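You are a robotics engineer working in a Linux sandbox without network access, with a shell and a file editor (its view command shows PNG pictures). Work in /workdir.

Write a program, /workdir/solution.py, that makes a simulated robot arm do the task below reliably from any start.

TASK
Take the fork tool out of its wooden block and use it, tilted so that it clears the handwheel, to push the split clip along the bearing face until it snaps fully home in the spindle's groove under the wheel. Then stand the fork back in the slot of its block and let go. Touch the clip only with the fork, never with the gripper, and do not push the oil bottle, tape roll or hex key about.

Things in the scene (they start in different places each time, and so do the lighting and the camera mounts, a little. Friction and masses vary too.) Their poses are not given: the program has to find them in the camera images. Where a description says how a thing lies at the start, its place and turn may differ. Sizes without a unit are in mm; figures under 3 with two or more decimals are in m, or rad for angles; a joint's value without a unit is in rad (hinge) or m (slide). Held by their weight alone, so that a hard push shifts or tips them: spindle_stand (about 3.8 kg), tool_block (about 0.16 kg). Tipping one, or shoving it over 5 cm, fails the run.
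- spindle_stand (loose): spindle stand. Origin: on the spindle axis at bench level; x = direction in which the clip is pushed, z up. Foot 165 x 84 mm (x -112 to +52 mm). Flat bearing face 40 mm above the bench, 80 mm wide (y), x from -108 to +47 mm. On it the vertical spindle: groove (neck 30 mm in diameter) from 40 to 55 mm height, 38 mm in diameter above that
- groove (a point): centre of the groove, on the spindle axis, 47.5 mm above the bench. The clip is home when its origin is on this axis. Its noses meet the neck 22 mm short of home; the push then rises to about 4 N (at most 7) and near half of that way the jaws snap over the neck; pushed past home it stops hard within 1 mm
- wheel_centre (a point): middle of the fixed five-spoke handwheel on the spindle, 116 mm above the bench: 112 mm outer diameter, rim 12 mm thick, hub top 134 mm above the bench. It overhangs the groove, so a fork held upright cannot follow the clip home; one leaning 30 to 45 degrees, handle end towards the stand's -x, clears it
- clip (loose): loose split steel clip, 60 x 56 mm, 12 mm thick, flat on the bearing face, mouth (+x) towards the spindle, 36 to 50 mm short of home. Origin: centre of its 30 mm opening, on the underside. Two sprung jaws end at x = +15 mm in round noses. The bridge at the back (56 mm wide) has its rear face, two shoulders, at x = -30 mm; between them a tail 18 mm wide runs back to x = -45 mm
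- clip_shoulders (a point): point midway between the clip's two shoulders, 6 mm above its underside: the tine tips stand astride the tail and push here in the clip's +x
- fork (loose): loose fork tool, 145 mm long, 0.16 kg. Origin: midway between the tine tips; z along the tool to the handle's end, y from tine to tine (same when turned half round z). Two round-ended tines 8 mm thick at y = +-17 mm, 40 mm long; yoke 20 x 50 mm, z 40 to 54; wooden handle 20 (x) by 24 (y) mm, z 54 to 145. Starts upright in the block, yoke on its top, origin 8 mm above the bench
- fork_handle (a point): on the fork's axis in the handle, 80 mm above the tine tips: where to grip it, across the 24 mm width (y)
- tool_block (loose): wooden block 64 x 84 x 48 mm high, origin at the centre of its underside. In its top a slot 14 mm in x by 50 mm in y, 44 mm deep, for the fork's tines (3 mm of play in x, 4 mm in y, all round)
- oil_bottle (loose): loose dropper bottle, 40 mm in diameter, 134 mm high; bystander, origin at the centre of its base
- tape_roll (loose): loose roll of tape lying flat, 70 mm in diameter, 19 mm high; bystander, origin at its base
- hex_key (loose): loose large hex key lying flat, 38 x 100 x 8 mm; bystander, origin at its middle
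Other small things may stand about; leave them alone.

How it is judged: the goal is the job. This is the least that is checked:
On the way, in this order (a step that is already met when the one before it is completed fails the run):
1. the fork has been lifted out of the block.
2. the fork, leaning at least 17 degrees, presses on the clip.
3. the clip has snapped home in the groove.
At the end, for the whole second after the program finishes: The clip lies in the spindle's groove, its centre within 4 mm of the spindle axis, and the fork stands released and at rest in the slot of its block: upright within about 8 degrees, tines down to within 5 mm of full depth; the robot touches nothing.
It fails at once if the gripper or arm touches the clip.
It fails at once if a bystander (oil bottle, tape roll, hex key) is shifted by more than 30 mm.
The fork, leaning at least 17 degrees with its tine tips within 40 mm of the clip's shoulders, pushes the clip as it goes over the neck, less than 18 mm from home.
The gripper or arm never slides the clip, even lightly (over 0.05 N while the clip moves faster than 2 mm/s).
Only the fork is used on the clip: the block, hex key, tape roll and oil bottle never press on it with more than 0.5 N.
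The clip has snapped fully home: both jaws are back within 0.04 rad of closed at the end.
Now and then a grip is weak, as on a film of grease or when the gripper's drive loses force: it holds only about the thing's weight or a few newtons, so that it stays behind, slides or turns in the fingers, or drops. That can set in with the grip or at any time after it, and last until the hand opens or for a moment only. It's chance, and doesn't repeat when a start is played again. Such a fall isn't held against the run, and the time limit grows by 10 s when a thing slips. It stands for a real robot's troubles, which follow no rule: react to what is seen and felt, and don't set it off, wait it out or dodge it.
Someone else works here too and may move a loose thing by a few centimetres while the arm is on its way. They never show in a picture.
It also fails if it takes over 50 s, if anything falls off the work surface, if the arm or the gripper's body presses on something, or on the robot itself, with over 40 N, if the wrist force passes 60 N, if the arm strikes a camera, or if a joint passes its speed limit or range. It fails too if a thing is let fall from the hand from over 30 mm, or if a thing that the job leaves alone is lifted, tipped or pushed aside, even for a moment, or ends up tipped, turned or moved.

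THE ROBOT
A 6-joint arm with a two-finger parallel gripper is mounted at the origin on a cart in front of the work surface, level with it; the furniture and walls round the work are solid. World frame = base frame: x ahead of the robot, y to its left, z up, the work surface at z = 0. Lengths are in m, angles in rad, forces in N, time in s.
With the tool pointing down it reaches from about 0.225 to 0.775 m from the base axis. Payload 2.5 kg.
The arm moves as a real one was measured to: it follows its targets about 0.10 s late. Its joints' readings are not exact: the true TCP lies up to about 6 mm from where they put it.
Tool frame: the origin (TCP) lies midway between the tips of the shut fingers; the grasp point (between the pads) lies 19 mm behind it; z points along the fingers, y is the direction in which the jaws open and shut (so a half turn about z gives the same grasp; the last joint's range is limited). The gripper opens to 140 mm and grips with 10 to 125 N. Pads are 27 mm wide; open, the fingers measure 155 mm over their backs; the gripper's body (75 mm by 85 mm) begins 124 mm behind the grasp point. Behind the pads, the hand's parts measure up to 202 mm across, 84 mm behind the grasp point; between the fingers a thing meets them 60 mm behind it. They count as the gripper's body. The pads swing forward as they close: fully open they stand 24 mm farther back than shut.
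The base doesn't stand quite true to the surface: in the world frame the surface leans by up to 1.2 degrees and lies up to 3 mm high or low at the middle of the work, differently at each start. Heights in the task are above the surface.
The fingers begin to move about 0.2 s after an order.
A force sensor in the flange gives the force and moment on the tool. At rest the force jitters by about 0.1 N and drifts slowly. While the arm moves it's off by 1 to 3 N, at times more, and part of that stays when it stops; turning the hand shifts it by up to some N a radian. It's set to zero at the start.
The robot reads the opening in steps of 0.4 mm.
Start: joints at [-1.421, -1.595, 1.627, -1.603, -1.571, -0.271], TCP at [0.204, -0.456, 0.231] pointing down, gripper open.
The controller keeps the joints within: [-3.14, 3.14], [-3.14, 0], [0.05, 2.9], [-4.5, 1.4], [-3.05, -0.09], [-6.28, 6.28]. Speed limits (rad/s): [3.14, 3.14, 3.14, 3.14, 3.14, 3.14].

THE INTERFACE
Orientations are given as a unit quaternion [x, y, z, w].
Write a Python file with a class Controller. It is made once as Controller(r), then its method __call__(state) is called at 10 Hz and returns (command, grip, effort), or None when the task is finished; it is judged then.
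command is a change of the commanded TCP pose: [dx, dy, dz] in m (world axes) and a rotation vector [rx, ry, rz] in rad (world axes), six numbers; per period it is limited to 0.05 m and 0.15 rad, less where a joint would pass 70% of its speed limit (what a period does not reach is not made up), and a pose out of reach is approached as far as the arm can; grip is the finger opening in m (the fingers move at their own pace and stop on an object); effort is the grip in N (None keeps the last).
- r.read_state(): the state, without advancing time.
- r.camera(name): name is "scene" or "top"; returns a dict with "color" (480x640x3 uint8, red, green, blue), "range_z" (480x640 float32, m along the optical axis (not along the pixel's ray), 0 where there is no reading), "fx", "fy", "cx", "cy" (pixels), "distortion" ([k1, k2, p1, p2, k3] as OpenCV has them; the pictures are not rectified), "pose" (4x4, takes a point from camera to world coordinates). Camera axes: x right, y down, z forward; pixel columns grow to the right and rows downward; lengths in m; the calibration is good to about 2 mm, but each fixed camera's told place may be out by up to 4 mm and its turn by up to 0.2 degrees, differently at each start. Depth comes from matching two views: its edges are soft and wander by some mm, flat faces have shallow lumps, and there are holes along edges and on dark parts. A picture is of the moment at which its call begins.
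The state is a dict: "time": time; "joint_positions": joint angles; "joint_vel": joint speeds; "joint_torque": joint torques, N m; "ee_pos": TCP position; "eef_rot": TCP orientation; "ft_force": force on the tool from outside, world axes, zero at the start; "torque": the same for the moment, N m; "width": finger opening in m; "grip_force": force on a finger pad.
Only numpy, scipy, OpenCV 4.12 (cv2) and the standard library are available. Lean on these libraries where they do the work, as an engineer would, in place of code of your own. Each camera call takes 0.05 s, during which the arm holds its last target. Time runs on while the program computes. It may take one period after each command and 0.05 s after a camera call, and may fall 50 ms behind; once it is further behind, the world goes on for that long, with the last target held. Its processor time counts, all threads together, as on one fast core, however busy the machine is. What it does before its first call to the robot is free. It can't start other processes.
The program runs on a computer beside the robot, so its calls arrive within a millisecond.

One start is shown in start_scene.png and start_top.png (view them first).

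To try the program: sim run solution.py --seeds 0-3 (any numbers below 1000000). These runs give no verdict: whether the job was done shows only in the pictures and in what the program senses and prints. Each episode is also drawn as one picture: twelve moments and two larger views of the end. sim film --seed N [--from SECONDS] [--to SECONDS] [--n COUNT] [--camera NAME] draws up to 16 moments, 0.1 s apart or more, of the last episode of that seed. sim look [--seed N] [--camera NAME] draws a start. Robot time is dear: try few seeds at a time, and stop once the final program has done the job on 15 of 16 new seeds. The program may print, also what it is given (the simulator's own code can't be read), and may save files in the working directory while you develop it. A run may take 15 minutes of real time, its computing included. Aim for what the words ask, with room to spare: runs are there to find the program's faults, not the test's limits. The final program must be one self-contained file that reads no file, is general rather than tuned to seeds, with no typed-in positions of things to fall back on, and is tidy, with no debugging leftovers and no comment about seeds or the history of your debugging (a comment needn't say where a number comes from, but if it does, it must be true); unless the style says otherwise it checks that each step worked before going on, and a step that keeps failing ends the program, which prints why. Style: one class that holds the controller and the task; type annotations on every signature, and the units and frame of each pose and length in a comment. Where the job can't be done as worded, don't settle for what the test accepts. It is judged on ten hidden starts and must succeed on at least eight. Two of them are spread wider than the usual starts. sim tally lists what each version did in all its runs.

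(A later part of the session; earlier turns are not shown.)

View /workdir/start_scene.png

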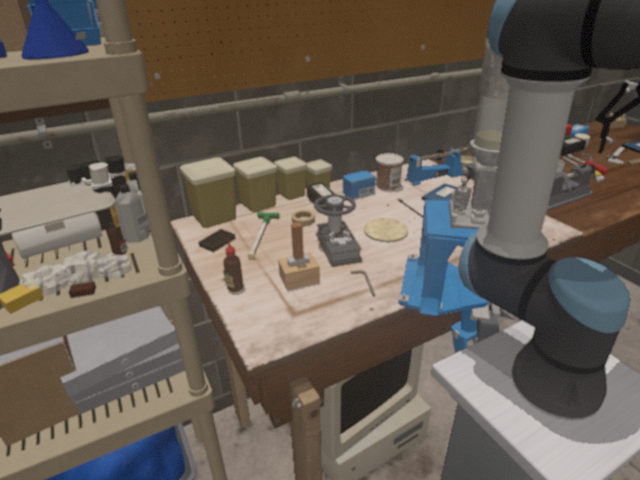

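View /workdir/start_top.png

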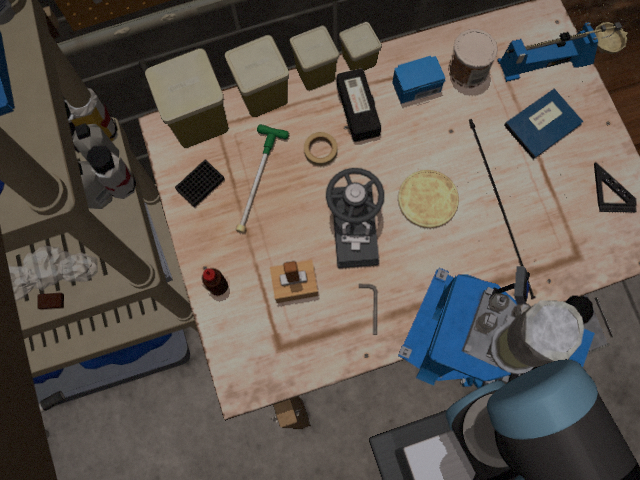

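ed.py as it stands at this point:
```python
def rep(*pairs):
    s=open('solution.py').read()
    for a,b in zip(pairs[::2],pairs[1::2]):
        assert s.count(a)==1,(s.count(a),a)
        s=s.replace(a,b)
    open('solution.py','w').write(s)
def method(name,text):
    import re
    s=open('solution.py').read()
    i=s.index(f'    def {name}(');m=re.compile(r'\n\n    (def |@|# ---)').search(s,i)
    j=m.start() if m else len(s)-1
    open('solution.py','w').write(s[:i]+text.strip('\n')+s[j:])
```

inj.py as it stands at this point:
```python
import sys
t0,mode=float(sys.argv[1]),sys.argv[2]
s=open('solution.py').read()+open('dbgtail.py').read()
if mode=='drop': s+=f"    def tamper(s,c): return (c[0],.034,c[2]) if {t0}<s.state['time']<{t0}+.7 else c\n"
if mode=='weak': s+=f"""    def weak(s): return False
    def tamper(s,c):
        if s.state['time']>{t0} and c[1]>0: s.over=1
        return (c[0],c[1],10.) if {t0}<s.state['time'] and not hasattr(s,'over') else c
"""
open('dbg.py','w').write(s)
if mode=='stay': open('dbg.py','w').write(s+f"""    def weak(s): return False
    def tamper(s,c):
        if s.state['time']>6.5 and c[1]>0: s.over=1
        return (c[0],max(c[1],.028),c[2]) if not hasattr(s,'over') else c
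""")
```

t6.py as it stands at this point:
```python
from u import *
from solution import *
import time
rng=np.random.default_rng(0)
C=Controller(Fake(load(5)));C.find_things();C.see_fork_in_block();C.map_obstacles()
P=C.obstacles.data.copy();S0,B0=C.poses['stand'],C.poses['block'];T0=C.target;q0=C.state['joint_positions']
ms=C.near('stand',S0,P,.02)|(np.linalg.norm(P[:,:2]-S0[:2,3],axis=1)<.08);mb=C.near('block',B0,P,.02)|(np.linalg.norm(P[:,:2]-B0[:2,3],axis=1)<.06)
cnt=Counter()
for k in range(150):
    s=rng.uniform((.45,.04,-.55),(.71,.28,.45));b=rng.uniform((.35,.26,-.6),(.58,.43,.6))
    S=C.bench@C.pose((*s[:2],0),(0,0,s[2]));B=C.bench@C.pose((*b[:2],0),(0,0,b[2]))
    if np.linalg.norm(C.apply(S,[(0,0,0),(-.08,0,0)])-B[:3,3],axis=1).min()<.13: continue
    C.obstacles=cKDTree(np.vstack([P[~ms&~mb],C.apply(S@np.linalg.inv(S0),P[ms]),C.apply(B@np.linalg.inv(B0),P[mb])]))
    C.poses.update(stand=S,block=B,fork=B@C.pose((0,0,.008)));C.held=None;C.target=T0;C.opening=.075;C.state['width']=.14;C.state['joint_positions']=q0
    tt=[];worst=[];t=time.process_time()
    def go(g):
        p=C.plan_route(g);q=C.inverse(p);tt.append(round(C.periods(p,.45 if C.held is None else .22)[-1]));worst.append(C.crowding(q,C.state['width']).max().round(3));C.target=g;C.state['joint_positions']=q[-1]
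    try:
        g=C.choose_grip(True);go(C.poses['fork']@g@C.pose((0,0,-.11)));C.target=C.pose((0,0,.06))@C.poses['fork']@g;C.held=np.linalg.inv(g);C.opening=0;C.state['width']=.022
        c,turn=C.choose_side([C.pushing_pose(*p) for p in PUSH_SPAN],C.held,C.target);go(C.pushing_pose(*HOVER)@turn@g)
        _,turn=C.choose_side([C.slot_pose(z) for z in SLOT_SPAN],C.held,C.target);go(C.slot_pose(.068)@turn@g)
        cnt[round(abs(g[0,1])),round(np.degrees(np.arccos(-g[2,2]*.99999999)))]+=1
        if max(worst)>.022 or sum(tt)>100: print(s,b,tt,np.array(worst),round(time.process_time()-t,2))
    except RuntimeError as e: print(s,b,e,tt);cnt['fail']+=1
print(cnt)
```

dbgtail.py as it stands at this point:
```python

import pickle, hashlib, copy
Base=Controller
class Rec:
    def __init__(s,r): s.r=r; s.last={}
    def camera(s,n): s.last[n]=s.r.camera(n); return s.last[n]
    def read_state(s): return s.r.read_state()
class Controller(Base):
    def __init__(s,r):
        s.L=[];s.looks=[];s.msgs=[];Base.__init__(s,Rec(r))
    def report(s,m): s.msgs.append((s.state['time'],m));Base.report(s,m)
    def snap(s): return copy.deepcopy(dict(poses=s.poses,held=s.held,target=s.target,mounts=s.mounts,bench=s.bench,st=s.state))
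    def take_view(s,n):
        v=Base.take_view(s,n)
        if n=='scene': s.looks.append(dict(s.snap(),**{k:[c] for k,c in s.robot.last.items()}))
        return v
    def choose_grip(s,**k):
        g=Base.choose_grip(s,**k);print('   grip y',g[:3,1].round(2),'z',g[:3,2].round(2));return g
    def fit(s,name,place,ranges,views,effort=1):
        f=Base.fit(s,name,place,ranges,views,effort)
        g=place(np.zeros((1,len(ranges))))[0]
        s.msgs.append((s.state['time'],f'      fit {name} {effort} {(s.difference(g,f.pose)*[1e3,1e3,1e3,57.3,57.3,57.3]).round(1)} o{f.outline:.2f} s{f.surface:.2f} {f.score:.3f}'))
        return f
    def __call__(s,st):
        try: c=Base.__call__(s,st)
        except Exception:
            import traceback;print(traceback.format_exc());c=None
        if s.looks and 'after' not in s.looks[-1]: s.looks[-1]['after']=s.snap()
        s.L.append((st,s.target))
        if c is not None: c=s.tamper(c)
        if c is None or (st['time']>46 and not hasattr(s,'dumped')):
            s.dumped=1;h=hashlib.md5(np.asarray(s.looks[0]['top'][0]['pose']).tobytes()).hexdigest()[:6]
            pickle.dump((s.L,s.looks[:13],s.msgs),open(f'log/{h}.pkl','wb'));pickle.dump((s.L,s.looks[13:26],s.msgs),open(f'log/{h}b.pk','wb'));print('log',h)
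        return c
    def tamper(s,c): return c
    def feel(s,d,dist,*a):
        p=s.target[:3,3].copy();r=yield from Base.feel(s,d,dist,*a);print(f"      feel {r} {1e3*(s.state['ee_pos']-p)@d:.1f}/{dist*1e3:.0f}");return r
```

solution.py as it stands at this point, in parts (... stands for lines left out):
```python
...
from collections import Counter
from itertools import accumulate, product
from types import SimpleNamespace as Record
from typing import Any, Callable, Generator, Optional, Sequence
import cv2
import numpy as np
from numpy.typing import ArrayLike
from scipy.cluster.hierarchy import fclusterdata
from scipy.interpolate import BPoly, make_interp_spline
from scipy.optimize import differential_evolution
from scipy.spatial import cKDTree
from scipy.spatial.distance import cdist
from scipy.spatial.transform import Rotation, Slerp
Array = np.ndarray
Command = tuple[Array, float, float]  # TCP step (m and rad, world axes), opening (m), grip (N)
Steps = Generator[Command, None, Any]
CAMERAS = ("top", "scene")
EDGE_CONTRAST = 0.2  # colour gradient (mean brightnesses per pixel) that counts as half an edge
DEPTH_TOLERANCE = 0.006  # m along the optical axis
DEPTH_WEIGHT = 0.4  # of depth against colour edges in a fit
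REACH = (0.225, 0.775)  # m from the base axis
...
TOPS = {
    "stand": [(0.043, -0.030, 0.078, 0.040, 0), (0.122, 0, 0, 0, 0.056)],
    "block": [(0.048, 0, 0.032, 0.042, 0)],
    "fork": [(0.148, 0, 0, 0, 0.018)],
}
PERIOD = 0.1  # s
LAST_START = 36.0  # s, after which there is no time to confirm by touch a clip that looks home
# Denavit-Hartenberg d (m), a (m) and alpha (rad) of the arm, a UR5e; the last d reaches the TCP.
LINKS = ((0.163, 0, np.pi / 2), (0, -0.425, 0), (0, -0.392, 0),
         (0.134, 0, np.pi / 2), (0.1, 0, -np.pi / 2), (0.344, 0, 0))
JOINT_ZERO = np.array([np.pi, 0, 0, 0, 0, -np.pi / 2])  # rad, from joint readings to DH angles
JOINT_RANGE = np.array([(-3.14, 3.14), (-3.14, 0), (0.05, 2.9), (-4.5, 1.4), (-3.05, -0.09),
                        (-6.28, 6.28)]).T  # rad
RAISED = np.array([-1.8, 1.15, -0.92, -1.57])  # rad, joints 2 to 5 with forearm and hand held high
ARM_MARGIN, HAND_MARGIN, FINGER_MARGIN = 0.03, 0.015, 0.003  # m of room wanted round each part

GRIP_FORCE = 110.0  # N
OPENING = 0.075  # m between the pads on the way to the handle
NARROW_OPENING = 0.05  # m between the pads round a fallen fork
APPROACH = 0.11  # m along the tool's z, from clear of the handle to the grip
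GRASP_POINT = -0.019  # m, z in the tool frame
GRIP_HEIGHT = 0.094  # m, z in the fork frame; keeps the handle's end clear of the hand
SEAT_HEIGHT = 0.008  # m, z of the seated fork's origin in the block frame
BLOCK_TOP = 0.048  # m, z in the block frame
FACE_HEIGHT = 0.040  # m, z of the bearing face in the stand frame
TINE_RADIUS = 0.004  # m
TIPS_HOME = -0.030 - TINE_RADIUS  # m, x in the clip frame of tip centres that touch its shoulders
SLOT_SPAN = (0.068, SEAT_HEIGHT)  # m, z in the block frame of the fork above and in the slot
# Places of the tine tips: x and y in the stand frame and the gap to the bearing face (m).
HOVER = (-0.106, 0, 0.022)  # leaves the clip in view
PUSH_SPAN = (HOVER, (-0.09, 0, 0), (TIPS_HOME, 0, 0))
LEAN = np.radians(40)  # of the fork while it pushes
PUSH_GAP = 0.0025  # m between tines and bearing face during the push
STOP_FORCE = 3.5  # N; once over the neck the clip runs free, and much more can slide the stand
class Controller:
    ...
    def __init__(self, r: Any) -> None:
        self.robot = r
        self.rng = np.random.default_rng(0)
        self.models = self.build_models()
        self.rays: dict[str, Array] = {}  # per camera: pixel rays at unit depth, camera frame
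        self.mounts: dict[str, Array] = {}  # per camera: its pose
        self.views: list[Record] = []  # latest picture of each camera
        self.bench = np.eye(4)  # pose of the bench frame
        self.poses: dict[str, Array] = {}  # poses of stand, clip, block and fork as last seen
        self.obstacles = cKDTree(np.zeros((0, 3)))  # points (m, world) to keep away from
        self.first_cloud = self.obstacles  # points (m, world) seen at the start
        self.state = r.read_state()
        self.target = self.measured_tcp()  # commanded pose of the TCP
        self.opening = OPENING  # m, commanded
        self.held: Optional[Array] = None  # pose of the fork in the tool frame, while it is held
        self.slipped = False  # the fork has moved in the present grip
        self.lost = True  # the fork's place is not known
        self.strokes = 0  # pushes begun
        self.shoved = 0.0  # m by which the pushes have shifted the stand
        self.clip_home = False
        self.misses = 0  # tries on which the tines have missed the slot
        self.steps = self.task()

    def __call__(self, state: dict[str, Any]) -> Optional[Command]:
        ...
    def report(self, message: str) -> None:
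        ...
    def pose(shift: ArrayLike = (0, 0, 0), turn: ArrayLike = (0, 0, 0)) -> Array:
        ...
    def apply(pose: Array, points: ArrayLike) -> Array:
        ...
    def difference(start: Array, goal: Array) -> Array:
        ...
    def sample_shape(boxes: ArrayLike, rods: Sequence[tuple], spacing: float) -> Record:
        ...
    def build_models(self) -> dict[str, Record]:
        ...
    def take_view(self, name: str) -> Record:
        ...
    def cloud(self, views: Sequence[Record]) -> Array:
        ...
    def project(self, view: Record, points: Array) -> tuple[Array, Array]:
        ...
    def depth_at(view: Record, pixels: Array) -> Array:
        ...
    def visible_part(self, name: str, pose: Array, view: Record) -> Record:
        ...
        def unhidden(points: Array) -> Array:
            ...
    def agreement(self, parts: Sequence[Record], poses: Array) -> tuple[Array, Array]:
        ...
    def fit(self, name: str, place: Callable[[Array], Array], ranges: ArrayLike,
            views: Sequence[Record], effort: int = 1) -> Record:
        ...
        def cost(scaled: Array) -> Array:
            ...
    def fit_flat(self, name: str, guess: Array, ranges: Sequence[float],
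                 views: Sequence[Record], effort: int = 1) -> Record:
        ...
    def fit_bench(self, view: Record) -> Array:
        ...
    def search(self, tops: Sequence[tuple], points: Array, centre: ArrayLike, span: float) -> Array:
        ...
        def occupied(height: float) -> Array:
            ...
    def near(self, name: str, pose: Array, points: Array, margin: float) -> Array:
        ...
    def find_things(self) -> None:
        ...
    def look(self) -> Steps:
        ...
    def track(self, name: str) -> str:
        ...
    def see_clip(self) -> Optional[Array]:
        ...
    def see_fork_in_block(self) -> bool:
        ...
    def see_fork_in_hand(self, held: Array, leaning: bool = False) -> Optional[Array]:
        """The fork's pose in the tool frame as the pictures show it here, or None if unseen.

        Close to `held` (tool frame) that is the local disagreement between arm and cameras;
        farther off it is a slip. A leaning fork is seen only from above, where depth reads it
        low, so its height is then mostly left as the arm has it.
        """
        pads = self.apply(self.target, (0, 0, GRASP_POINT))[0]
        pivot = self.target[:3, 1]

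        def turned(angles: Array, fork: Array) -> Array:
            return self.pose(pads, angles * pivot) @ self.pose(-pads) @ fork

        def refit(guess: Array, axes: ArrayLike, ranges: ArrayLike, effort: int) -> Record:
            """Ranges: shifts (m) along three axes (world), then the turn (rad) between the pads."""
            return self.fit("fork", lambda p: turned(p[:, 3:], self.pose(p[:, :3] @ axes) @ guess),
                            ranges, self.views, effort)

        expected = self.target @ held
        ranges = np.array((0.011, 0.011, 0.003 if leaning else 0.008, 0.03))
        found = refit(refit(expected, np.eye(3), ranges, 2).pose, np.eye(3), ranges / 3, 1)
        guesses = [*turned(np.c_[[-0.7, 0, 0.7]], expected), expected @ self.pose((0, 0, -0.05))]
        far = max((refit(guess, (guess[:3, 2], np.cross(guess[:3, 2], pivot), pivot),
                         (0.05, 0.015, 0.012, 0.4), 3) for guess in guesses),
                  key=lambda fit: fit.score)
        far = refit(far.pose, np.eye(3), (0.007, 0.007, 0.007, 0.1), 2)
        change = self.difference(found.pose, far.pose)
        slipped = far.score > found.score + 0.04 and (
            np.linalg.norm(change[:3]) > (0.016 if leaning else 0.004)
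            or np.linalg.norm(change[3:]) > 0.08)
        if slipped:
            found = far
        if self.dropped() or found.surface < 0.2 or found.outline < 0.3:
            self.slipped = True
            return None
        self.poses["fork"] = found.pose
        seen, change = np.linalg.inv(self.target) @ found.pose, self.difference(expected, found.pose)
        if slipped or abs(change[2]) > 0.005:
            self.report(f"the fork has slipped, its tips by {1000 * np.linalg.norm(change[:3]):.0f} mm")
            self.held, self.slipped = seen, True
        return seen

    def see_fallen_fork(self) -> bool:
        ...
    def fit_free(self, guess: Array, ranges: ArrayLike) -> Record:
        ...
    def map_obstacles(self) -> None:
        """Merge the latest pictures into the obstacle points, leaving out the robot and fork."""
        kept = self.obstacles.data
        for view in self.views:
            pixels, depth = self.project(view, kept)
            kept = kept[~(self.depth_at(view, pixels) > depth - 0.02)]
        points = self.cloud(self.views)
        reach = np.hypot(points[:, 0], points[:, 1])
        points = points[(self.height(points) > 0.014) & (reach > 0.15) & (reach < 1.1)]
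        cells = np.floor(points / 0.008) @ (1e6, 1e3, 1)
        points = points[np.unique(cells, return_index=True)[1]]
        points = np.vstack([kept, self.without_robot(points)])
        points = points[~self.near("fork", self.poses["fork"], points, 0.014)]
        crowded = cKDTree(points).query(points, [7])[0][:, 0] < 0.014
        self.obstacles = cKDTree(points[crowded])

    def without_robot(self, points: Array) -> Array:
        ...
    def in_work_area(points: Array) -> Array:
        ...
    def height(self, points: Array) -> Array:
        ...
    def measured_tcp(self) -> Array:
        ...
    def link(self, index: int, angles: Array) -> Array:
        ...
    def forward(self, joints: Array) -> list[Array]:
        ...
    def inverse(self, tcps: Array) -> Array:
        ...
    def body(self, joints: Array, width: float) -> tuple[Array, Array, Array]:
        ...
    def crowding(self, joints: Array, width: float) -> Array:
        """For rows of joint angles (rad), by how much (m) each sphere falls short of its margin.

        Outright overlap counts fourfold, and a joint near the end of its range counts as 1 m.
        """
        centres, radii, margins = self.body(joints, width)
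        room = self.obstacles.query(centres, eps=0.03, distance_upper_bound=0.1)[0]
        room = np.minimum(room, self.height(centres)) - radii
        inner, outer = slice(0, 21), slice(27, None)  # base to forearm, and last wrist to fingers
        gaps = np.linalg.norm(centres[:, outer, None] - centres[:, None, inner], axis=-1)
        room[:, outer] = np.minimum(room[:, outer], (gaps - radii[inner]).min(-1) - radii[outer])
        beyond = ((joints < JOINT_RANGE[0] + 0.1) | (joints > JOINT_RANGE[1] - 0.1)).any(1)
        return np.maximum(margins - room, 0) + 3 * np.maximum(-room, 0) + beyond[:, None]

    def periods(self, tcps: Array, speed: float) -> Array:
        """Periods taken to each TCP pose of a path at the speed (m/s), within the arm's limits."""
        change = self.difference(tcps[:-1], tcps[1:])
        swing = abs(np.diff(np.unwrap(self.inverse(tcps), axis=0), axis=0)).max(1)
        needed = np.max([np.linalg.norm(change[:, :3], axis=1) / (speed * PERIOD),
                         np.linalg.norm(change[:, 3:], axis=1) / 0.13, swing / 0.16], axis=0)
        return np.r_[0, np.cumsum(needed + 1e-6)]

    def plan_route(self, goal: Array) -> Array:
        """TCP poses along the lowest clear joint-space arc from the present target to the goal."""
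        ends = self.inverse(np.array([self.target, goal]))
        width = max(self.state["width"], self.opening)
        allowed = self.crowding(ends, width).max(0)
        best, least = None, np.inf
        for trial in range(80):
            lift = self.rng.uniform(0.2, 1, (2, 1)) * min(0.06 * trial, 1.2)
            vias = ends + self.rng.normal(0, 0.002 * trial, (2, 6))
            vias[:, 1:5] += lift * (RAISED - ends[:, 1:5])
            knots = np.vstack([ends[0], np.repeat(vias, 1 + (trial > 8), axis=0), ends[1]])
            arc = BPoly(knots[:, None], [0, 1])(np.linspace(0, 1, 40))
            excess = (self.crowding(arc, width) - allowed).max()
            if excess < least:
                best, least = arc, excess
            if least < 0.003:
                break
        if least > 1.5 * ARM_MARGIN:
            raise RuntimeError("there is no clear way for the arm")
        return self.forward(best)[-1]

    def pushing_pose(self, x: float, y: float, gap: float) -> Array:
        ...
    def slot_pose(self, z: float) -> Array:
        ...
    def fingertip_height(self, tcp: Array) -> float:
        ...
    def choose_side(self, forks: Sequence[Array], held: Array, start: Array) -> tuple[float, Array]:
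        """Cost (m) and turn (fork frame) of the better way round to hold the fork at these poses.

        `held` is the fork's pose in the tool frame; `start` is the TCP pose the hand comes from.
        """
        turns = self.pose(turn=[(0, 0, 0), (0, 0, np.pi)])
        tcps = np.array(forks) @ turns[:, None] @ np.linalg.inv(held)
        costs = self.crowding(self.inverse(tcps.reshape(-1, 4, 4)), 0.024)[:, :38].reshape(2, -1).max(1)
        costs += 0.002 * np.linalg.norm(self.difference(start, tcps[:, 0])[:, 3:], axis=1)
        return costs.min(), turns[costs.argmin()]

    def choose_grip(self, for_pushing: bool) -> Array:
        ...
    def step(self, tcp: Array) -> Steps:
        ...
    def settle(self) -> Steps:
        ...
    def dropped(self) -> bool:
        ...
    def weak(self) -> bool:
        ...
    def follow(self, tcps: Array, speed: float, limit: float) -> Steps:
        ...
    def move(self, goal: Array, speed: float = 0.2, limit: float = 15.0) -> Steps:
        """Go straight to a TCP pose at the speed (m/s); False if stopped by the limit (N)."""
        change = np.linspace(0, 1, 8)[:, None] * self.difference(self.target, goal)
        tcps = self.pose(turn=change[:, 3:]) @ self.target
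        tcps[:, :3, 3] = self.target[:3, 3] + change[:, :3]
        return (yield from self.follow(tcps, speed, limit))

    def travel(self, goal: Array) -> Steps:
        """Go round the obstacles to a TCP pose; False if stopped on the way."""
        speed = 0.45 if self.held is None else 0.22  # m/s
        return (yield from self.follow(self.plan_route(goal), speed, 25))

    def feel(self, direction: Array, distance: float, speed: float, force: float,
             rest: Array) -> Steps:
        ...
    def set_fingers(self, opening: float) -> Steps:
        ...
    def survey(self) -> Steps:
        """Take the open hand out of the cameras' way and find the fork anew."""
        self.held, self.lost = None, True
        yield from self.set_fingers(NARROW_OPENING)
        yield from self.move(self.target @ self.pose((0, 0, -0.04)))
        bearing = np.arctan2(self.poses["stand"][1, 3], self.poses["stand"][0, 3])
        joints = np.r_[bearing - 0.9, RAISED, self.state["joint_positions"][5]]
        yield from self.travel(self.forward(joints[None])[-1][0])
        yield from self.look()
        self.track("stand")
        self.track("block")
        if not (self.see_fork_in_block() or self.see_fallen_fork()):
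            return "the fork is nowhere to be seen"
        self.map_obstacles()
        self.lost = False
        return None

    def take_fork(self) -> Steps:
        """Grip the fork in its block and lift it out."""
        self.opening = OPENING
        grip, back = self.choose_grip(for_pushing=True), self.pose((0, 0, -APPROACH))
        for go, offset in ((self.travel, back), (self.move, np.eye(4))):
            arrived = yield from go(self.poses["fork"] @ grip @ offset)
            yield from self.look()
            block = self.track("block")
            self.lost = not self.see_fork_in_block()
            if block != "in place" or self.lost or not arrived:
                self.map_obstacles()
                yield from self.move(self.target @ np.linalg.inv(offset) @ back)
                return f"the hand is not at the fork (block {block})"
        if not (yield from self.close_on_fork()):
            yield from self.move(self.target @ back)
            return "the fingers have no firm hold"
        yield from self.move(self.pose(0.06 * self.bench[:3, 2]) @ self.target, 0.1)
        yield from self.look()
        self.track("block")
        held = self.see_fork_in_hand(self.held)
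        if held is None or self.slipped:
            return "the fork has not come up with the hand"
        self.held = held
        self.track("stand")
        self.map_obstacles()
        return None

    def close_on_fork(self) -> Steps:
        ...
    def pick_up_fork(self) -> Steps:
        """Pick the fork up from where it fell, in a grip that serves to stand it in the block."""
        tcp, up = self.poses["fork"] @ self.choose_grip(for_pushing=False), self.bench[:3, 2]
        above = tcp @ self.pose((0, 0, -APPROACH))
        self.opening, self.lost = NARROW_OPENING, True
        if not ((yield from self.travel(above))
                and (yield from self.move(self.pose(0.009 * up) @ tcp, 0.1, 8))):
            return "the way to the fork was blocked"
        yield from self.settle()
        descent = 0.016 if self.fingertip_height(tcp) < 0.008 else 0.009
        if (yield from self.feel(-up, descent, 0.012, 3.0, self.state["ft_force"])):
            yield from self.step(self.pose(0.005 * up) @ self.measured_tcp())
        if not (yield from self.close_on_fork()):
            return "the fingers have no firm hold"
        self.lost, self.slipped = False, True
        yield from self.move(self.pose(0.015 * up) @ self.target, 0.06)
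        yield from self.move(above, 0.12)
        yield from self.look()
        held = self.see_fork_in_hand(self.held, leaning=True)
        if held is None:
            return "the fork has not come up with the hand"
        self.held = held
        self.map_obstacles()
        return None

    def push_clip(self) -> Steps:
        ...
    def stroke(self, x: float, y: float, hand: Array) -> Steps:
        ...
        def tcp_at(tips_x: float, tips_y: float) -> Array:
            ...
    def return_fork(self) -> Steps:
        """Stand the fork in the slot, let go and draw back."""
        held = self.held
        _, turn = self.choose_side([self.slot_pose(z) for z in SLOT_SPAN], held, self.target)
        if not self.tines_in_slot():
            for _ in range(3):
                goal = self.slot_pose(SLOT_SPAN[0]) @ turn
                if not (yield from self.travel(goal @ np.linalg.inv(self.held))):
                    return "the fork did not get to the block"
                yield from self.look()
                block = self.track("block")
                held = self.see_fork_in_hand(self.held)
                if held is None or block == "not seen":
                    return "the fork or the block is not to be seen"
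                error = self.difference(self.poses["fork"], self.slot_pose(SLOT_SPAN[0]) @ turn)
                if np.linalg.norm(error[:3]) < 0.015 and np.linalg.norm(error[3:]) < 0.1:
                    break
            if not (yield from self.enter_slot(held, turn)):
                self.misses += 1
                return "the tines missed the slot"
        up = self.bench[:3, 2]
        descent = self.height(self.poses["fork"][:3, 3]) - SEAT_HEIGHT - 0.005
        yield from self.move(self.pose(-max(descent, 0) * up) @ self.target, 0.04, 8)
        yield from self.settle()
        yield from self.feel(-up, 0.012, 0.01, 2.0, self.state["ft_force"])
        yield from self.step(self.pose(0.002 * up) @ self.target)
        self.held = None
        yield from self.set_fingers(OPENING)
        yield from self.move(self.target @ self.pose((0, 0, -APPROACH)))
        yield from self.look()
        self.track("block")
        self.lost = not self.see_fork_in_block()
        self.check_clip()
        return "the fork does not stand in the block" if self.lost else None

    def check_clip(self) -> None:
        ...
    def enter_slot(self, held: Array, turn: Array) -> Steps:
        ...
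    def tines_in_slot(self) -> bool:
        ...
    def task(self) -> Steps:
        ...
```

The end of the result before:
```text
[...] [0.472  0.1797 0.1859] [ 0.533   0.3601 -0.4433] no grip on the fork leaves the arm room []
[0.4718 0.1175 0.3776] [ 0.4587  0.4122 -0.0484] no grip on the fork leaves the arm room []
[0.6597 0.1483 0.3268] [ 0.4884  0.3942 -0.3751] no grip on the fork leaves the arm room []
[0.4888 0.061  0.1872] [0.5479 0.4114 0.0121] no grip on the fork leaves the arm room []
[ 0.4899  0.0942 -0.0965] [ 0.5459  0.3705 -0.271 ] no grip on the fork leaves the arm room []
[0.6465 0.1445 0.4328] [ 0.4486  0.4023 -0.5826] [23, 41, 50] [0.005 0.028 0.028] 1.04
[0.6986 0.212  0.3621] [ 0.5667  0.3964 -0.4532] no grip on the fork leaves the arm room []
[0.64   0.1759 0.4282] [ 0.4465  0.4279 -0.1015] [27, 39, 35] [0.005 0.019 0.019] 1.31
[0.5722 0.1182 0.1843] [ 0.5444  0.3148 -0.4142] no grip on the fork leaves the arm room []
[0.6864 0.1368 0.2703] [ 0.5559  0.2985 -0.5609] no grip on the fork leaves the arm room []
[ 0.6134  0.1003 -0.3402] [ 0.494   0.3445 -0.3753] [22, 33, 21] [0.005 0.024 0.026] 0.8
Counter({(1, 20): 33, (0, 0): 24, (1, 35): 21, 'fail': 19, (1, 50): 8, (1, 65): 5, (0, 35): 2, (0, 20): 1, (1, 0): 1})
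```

```bash
cd /workdir; export OMP_NUM_THREADS=1 OPENBLAS_NUM_THREADS=1; python3 - <<'E'
s=open('t6.py').read()
s=s.replace("cnt=Counter()","cnt=Counter();W=P[(P[:,2]>.1)&(P[:,0]<.7)&(P[:,0]>.45)&(P[:,1]>.3)&(P[:,1]<.46)&(P[:,2]<.14)];bot=np.median(W,0)[:2];print(bot)\nimport solution,sys;solution.LEAN=np.radians(float(sys.argv[1]));sw=float(sys.argv[2])")
s=s.replace("    C.obstacles=cKD","    if np.linalg.norm(b[:2]-bot)<.10: continue\n    C.obstacles=cKD").replace("stand=S,","stand=S@C.pose(turn=(0,0,sw)),").replace("range(150)","range(220)")
open('t6.py','w').write(s)
E
for a in "40 0" "34 0" "45 0" "40 -0.1"; do (python3 t6.py $a > "o_${a// /_}.txt" &) ; done; sleep 75; for f in o_*.txt; do echo $f; grep -E "no |Counter" $f; done
```

```text
o_34_0.txt
[0.6994 0.1287 0.0026] [ 0.4866  0.4042 -0.4254] no grip on the fork leaves the arm room []
[0.6465 0.1445 0.4328] [ 0.4486  0.4023 -0.5826] no grip on the fork leaves the arm room []
[0.4707 0.0654 0.3054] [0.4321 0.3566 0.0042] no grip on the fork leaves the arm room []
Counter({(1, 35): 29, (1, 20): 25, (1, 50): 18, (0, 0): 13, (0, 20): 9, 'fail': 3, (1, 65): 3})
o_40_-0.1.txt
[0.6465 0.1445 0.4328] [ 0.4486  0.4023 -0.5826] no grip on the fork leaves the arm room []
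Counter({(1, 35): 29, (0, 0): 26, (1, 20): 21, (1, 50): 12, (0, 35): 4, (1, 65): 3, (0, 20): 3, (1, 0): 1, 'fail': 1})
o_40_0.txt
[0.4718 0.1175 0.3776] [ 0.4587  0.4122 -0.0484] no grip on the fork leaves the arm room []
[0.4707 0.0654 0.3054] [0.4321 0.3566 0.0042] no grip on the fork leaves the arm room []
[0.4589 0.072  0.2828] [0.508  0.4269 0.3078] no grip on the fork leaves the arm room []
Counter({(1, 20): 30, (1, 35): 27, (0, 0): 22, (1, 50): 10, (1, 65): 6, 'fail': 3, (1, 0): 1, (0, 20): 1})
o_45_0.txt
[0.6729 0.0481 0.1797] [0.3904 0.4067 0.0498] no grip on the fork leaves the arm room []
[0.4718 0.1175 0.3776] [ 0.4587  0.4122 -0.0484] no grip on the fork leaves the arm room []
[0.6465 0.1445 0.4328] [ 0.4486  0.4023 -0.5826] no grip on the fork leaves the arm room []
[0.64   0.1759 0.4282] [ 0.4465  0.4279 -0.1015] no grip on the fork leaves the arm room []
[0.6495 0.1184 0.3066] [ 0.35    0.3675 -0.2388] no grip on the fork leaves the arm room []
[0.4707 0.0654 0.3054] [0.4321 0.3566 0.0042] no grip on the fork leaves the arm room []
[0.6129 0.0585 0.2198] [ 0.3784  0.3758 -0.1174] no grip on the fork leaves the arm room []
[0.4589 0.072  0.2828] [0.508  0.4269 0.3078] no grip on the fork leaves the arm room []
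[0.6626 0.0991 0.3099] [ 0.3908  0.3416 -0.4425] no grip on the fork leaves the arm room []
Counter({(1, 20): 29, (1, 35): 24, (0, 0): 22, 'fail': 9, (1, 65): 8, (1, 50): 7, (0, 20): 1})
```

```bash
cd /workdir; rm o_*.txt; python3 - <<'E'
from ed import *
rep('width = max(self.state["width"], self.opening)','width = max(self.opening, HANDLE_WIDTH)',
'tcps.reshape(-1, 4, 4)), 0.024)','tcps.reshape(-1, 4, 4)), HANDLE_WIDTH)',
'GRIP_HEIGHT = ','HANDLE_WIDTH = 0.024  # m, along y in the fork frame\nGRIP_HEIGHT = ',
'def plan_route(self, goal: Array) -> Array:','def plan_route(self, goal: Array) -> Optional[Array]:',
'"""TCP poses along the lowest clear joint-space arc from the present target to the goal."""','"""TCP poses along a low, clear joint-space arc to the goal pose; None if none is found."""',
'''        if least > 1.5 * ARM_MARGIN:
            raise RuntimeError("there is no clear way for the arm")
        return self.forward(best)[-1]
''','''        return self.forward(best)[-1] if least < ARM_MARGIN else None
''',
'''        speed = 0.45 if self.held is None else 0.22  # m/s
        return (yield from self.follow(self.plan_route(goal), speed, 25))''',
'''        route, speed = self.plan_route(goal), 0.45 if self.held is None else 0.22  # m/s
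        if route is None:
            self.report("found no clear way for the arm")
            return False
        return (yield from self.follow(route, speed, 25))''')
E
python3 inj.py 0 stay; sim run dbg.py --seeds 13; python3 inj.py 16.6 drop; sim run dbg.py --seeds 7; python3 inj.py 11.5 drop; sim run dbg.py --seeds 2-3
```

```text
seed 13: ran (38.45 s, 4.45 s of it while the program computed)
  peaks (forces smoothed over 0.04 s; joint_speed as a share of its limit): {'wrist_N': 4.82, 'joint_speed': 0.47}
  printed:
       grip y [ 0.  1. -0.] z [ 0. -0. -1.]
      6.8 s  the fork has slipped, its tips by 60 mm
      6.8 s  take_fork: the fork has not come up with the hand
          feel False 11.1/12
     10.2 s  return_fork: done
       grip y [-0.  1. -0.] z [ 0. -0. -1.]
     14.0 s  the fork has slipped, its tips by 59 mm
     14.0 s  take_fork: the fork has not come up with the hand
          feel False 11.1/12
     17.6 s  return_fork: done
       grip y [0. 1. 0.] z [ 0. -0. -1.]
     21.3 s  take_fork: done
          feel True 2.3/18
          feel True 3.7/11
     28.2 s  hard stop -0.3 mm from where home was seen
     29.3 s  push_clip: done
          feel False 20.4/22
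          feel True 4.3/12
     36.7 s  the clip is seen +4.5 mm from home
     36.7 s  return_fork: done
     36.7 s  the clip is home and the fork stands in its block
    log d5db49
seed 13 drawn, picture: /workdir/pics/film_39_13.png
1 run
seed 7: stopped at 38.25 s: the arm or the gripper's body pressed on something with over 40 N (arm forearm on shelf_unit_c1) (38.25 s, 3.71 s of it while the program computed)
  peaks (forces smoothed over 0.04 s; joint_speed as a share of its limit): {'wrist_N': 7.76, 'joint_speed': 0.5}
  printed:
       grip y [-0. -1.  0.] z [ 0.57 -0.   -0.82]
      6.8 s  take_fork: done
          feel True 5.9/18
          feel True 4.8/11
     15.7 s  hard stop +0.8 mm from where home was seen
     16.8 s  push_clip: done
     17.6 s  return_fork: the fork did not get to the block
     21.5 s  survey: done
       grip y [ 1. -0.  0.] z [-0.   -0.77 -0.64]
          feel False 15.7/16
     29.7 s  pick_up_fork: done
          feel False 20.4/22
          feel True 3.0/12
seed 7 drawn, picture: /workdir/pics/film_40_7.png
1 run
seed 2: ran (24.12 s, 1.93 s of it while the program computed)
  peaks (forces smoothed over 0.04 s; joint_speed as a share of its limit): {'wrist_N': 3.71, 'joint_speed': 0.48}
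  printed:
       grip y [-0. -1.  0.] z [-0.  0. -1.]
      6.6 s  take_fork: done
          feel True 2.9/18
     12.7 s  push_clip: the fork did not come away
     15.8 s  survey: the fork is nowhere to be seen
     17.5 s  survey: the fork is nowhere to be seen
     19.2 s  survey: the fork is nowhere to be seen
     20.9 s  survey: the fork is nowhere to be seen
     22.6 s  survey: the fork is nowhere to be seen
     22.6 s  giving up: survey keeps failing: the fork is nowhere to be seen
    log c62483
seed 3: ran (24.45 s, 3.45 s of it while the program computed)
  peaks (forces smoothed over 0.04 s; joint_speed as a share of its limit): {'wrist_N': 7.45, 'joint_speed': 0.47}
  printed:
       grip y [ 1. -0.  0.] z [ 0.    0.34 -0.94]
      6.8 s  take_fork: done
          feel True 2.9/18
          feel True 3.0/11
     14.0 s  hard stop -1.0 mm from where home was seen
     15.1 s  push_clip: done
          feel False 20.4/22
          feel True 4.0/12
     22.7 s  the clip is seen +2.3 mm from home
     22.7 s  return_fork: done
     22.7 s  the clip is home and the fork stands in its block
    log 94eb0b
seed 2 drawn, picture: /workdir/pics/film_42_2.png
seed 3 drawn, picture: /workdir/pics/film_42_3.png
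2 run
```

View /workdir/pics/film_40_7.png

```bash
cd /workdir; sed -n '/def choose_side/,/--- motion/p' solution.py; awk 'length>100{print FILENAME": "FNR": "$0}' solution.py; wc solution.py
```

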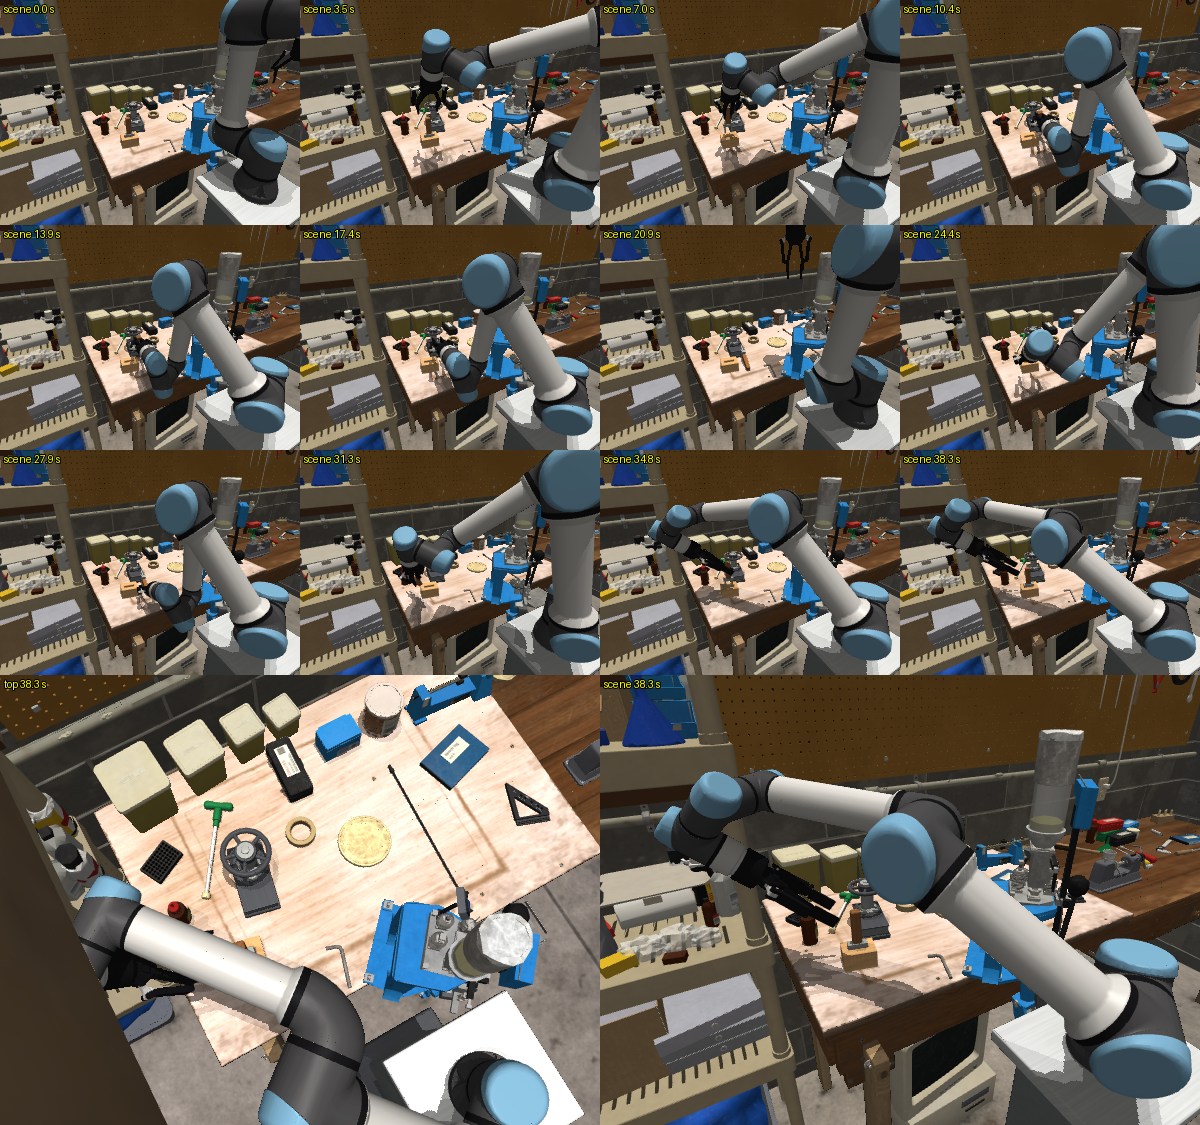

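```text
    def choose_side(self, forks: Sequence[Array], held: Array, start: Array) -> tuple[float, Array]:
        """Cost (m) and turn (fork frame) of the better way round to hold the fork at these poses.

        `held` is the fork's pose in the tool frame; `start` is the TCP pose the hand comes from.
        """
        turns = self.pose(turn=[(0, 0, 0), (0, 0, np.pi)])
        tcps = np.array(forks) @ turns[:, None] @ np.linalg.inv(held)
        costs = self.crowding(self.inverse(tcps.reshape(-1, 4, 4)), HANDLE_WIDTH)[:, :38].reshape(2, -1).max(1)
        costs += 0.002 * np.linalg.norm(self.difference(start, tcps[:, 0])[:, 3:], axis=1)
        return costs.min(), turns[costs.argmin()]

    def choose_grip(self, for_pushing: bool) -> Array:
        """TCP pose in the fork frame that leaves the arm room to take, use and return the fork.

        A straight grip across the handle's width is preferred. Across its thickness the hand can
        lean sideways, which keeps the arm off tall things beside the line of the push.
        """
        fork = self.poses["fork"]
        uses = [[self.slot_pose(z) for z in SLOT_SPAN]]
        if for_pushing:
            uses.append([self.pushing_pose(*place) for place in PUSH_SPAN])
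        options = [(0.008 * (quarter % 2) + 0.0001 * abs(pitch), quarter, np.radians(pitch))
                   for quarter in range(4) for pitch in (0, -20, 20, -35, 35, -50, 50, -65, 65)]
        best, least = None, np.inf
        for dislike, quarter, pitch in sorted(options):
            if dislike >= least:
                break
            tcp = (fork @ self.pose((0, 0, GRIP_HEIGHT), (0, 0, quarter * np.pi / 2))
                   @ self.pose(turn=(0, np.pi + pitch, 0)) @ self.pose((0, 0, -GRASP_POINT)))
            rise = max(0.004 - self.fingertip_height(tcp), 0)
            tcp[2, 3] += rise
            joints = self.inverse(np.array([tcp, tcp @ self.pose((0, 0, -APPROACH))]))
            cost = (dislike + (rise > 0.024) + self.crowding(joints, self.opening).max()
                    + 0.0005 * np.linalg.norm(self.difference(self.target, tcp)[3:]))
            for forks in uses:
                if cost < least:
                    cost += self.choose_side(forks, np.linalg.inv(tcp) @ fork, tcp)[0]
            if cost < least:
                best, least = np.linalg.inv(fork) @ tcp, cost
        if least > 2.5 * ARM_MARGIN:
            raise RuntimeError("no grip on the fork leaves the arm room")
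        return best

    # ---------------------------------------------------------------- motion
solution.py: 441:         seen, change = np.linalg.inv(self.target) @ found.pose, self.difference(expected, found.pose)
solution.py: 443:             self.report(f"the fork has slipped, its tips by {1000 * np.linalg.norm(change[:3]):.0f} mm")
solution.py: 542:         q3 = np.arccos(np.clip((x * x + y * y - upper ** 2 - fore ** 2) / (2 * upper * fore), -1, 1))
solution.py: 632:         costs = self.crowding(self.inverse(tcps.reshape(-1, 4, 4)), HANDLE_WIDTH)[:, :38].reshape(2, -1).max(1)
solution.py: 832:         _, turn = self.choose_side([self.pushing_pose(*p) for p in PUSH_SPAN], self.held, self.target)
solution.py: 833:         if not (yield from self.travel(self.pushing_pose(*HOVER) @ turn @ np.linalg.inv(self.held))):
solution.py: 865:         self.slipped = fault is not None and self.strokes % 2 == 0  # two failures: distrust the grip
  999  6659 55021 solution.py
```

```bash
cd /workdir; export OMP_NUM_THREADS=1 OPENBLAS_NUM_THREADS=1; python3 - <<'E'
from ed import *
method('choose_side','''
    def choose_side(self, place: str, held: Array, start: Array) -> tuple[float, Array]:
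        """Cost (m) and turn (fork frame) of the better way round for the fork at stand or block.

        `held` is the fork's pose in the tool frame; `start` is the TCP pose the hand comes from.
        """
        turns = self.pose(turn=[(0, 0, 0), (0, 0, np.pi)])
        hands = turns @ np.linalg.inv(held)
        if place == "stand":
            tcps = [self.pushing_pose(*tips) @ hands for tips in PUSH_SPAN]
        else:
            tcps = [self.slot_pose(z) @ hands for z in (OVER_SLOT, SEAT_HEIGHT)]
            tcps.append(tcps[-1] @ self.pose((0, 0, -APPROACH)))
        crowding = self.crowding(self.inverse(np.vstack(tcps)), HANDLE_WIDTH)[:, BEHIND_FINGERS]
        costs = crowding.max(1).reshape(-1, 2).max(0)
        costs += 0.002 * np.linalg.norm(self.difference(start, tcps[0])[:, 3:], axis=1)
        return costs.min(), turns[costs.argmin()]
''')
rep('''        uses = [[self.slot_pose(z) for z in SLOT_SPAN]]
        if for_pushing:
            uses.append([self.pushing_pose(*place) for place in PUSH_SPAN])
''','',
'def choose_grip(self, for_pushing: bool)','def choose_grip(self, place: str)',
'that leaves the arm room to take, use and return the fork.','that leaves the arm room here and at the stand or block.',
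'''            for forks in uses:
                if cost < least:
                    cost += self.choose_side(forks, np.linalg.inv(tcp) @ fork, tcp)[0]
''','''            if cost < least:
                cost += self.choose_side(place, np.linalg.inv(tcp) @ fork, tcp)[0]
''','if least > 2.5 * ARM_MARGIN','if least > 2 * ARM_MARGIN',
'for_pushing=True','"stand"','for_pushing=False','"block"',
'SLOT_SPAN = (0.068, SEAT_HEIGHT)  # m, z in the block frame of the fork above and in the slot','OVER_SLOT = BLOCK_TOP + 0.02  # m, z in the block frame of the tips before they go in',
'self.choose_side([self.pushing_pose(*p) for p in PUSH_SPAN], self.held, self.target)','self.choose_side("stand", self.held, self.target)',
'''        if not (yield from self.travel(self.pushing_pose(*HOVER) @ turn @ np.linalg.inv(self.held))):
''','''        hover = self.pushing_pose(*HOVER) @ turn
        if not (yield from self.travel(hover @ np.linalg.inv(self.held))):
''',
'[self.slot_pose(z) for z in SLOT_SPAN], held','"block", held',
'goal = self.slot_pose(SLOT_SPAN[0])','goal = self.slot_pose(OVER_SLOT)','self.slot_pose(SLOT_SPAN[0])','self.slot_pose(OVER_SLOT)',
'''        inner, outer = slice(0, 21), slice(27, None)  # base to forearm, and last wrist to fingers
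        gaps = np.linalg.norm(centres[:, outer, None] - centres[:, None, inner], axis=-1)
        room[:, outer] = np.minimum(room[:, outer], (gaps - radii[inner]).min(-1) - radii[outer])
''','''        gaps = np.linalg.norm(centres[:, HAND, None] - centres[:, None, ARM], axis=-1)
        room[:, HAND] = np.minimum(room[:, HAND], (gaps - radii[ARM]).min(-1) - radii[HAND])
''',
'round each part\n','''round each part
# Groups among the spheres of Controller.body: shoulder to forearm, last wrist onward, and
# everything short of the fingers.
ARM, HAND, BEHIND_FINGERS = slice(0, 21), slice(27, None), slice(0, 38)
''',
'''        self.obstacles = cKDTree(np.zeros((0, 3)))  # points (m, world) to keep away from
        self.first_cloud = self.obstacles  # points (m, world) seen at the start
''','''        self.clutter = np.zeros((0, 3))  # points (m, world) seen above the bench
        self.columns = np.zeros((0, 3))  # points (m, world) that fill the space under tall things
        self.obstacles = cKDTree(self.clutter)  # both together
        self.first_cloud = cKDTree(self.clutter)  # all points (m, world) seen at the start
''',
'kept = self.obstacles.data','kept = self.clutter',
'''        crowded = cKDTree(points).query(points, [7])[0][:, 0] < 0.014
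        self.obstacles = cKDTree(points[crowded])
''','''        self.clutter = points[cKDTree(points).query(points, [7])[0][:, 0] < 0.014]  # not the strays
        if not len(self.columns):
            tall = self.clutter[(self.clutter[:, 2] > 0.19) & (self.clutter[:, 2] < 0.8)]
            tall = self.thin(tall, 0.02)
            below = np.vstack([tall - (0, 0, drop) for drop in np.arange(0.04, 0.8, 0.04)])
            self.columns = self.thin(below[below[:, 2] > 0], 0.02)
        self.obstacles = cKDTree(np.vstack([self.clutter, self.columns]))

    @staticmethod
    def thin(points: Array, cell: float) -> Array:
        """One of the points (m, world) from each cube of the cell's size (m)."""
        return points[np.unique(np.floor(points / cell) @ (1e6, 1e3, 1), return_index=True)[1]]
''',
'''        cells = np.floor(points / 0.008) @ (1e6, 1e3, 1)
        points = points[np.unique(cells, return_index=True)[1]]
        points = np.vstack([kept, self.without_robot(points)])
''','''        points = np.vstack([kept, self.without_robot(self.thin(points, 0.008))])
''',
'''    def travel(''','''    def draw_back(self, distance: float) -> Steps:
        """Draw the hand back along the fingers by the distance (m), or as far as there is room."""
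        tcps = self.target @ self.pose(np.linspace((0, 0, 0), (0, 0, -distance), 8))
        crowding = self.crowding(self.inverse(tcps), self.opening)[:, BEHIND_FINGERS].max(1)
        clear = np.maximum.accumulate(crowding) <= max(crowding[0], 0.8 * ARM_MARGIN)
        yield from self.move(tcps[clear][-1])

    def travel(''',
'yield from self.move(self.target @ self.pose((0, 0, -0.04)))','yield from self.draw_back(0.04)',
'yield from self.move(self.target @ self.pose((0, 0, -APPROACH)))','yield from self.draw_back(APPROACH)',
'''        grip, back = self.choose_grip("stand"), self.pose((0, 0, -APPROACH))
        for go, offset in ((self.travel, back), (self.move, np.eye(4))):
            arrived = yield from go(self.poses["fork"] @ grip @ offset)
''','''        grip = self.choose_grip("stand")
        for go, short in ((self.travel, APPROACH), (self.move, 0.0)):
            arrived = yield from go(self.poses["fork"] @ grip @ self.pose((0, 0, -short)))
''','yield from self.move(self.target @ np.linalg.inv(offset) @ back)','yield from self.draw_back(APPROACH - short)',
'yield from self.move(self.target @ back)','yield from self.draw_back(APPROACH)',
'''        seen, change = np.linalg.inv(self.target) @ found.pose, self.difference(expected, found.pose)
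''','''        seen = np.linalg.inv(self.target) @ found.pose
        shift = (found.pose - expected)[:3, 3]
''','abs(change[2]) > 0.005','abs(shift[2]) > 0.005',
'''f"the fork has slipped, its tips by {1000 * np.linalg.norm(change[:3]):.0f} mm"''','''f"the fork's tips have slipped by {1000 * np.linalg.norm(shift):.0f} mm"''',
'''        q3 = np.arccos(np.clip((x * x + y * y - upper ** 2 - fore ** 2) / (2 * upper * fore), -1, 1))
''','''        bend = (x * x + y * y - upper ** 2 - fore ** 2) / (2 * upper * fore)
        q3 = np.arccos(np.clip(bend, -1, 1))
''','== 0  # two failures: distrust the grip','== 0  # failed twice: grip anew',
'''        tcp, up = self.poses["fork"] @ self.choose_grip("block"), self.bench[:3, 2]
        above = tcp @ self.pose((0, 0, -APPROACH))
        self.opening, self.lost = NARROW_OPENING, True
''','''        self.opening, self.lost = NARROW_OPENING, True
        tcp, up = self.poses["fork"] @ self.choose_grip("block"), self.bench[:3, 2]
        above = tcp @ self.pose((0, 0, -APPROACH))
''')
s=open('t6.py').read().replace('choose_grip(True)','choose_grip("stand")').replace('[C.pushing_pose(*p) for p in PUSH_SPAN]','"stand"').replace('[C.slot_pose(z) for z in SLOT_SPAN]','"block"').replace("p=C.plan_route(g);","p=C.plan_route(g)\n        if p is None: raise RuntimeError('no route')\n        ").replace("C.crowding(q,C.state['width'])","C.crowding(q,max(.024,C.opening))").replace('load(5)','load(int(sys.argv[3]))')
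open('t6.py','w').write(s)
E
sed -i 's/choose_grip(s,\*\*k)/choose_grip(s,k)/g' dbgtail.py
for s in 5 6 8 3; do python3 t6.py 40 0 $s > o_$s.txt & done; wait; cat o_*.txt; rm o_*.txt
```

```text
Traceback (most recent call last):
Traceback (most recent call last):
Traceback (most recent call last):
  File "/workdir/t6.py", line 5, in <module>
    C=Controller(Fake(load(int(sys.argv[3]))));C.find_things();C.see_fork_in_block();C.map_obstacles()
                               ^^^
  File "/workdir/t6.py", line 5, in <module>
    C=Controller(Fake(load(int(sys.argv[3]))));C.find_things();C.see_fork_in_block();C.map_obstacles()
                               ^^^
  File "/workdir/t6.py", line 5, in <module>
    C=Controller(Fake(load(int(sys.argv[3]))));C.find_things();C.see_fork_in_block();C.map_obstacles()
                               ^^^
NameError: name 'sys' is not defined. Did you forget to import 'sys'?
NameError: name 'sys' is not defined. Did you forget to import 'sys'?
NameError: name 'sys' is not defined. Did you forget to import 'sys'?
Traceback (most recent call last):
  File "/workdir/t6.py", line 5, in <module>
    C=Controller(Fake(load(int(sys.argv[3]))));C.find_things();C.see_fork_in_block();C.map_obstacles()
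                               ^^^
NameError: name 'sys' is not defined. Did you forget to import 'sys'?
```

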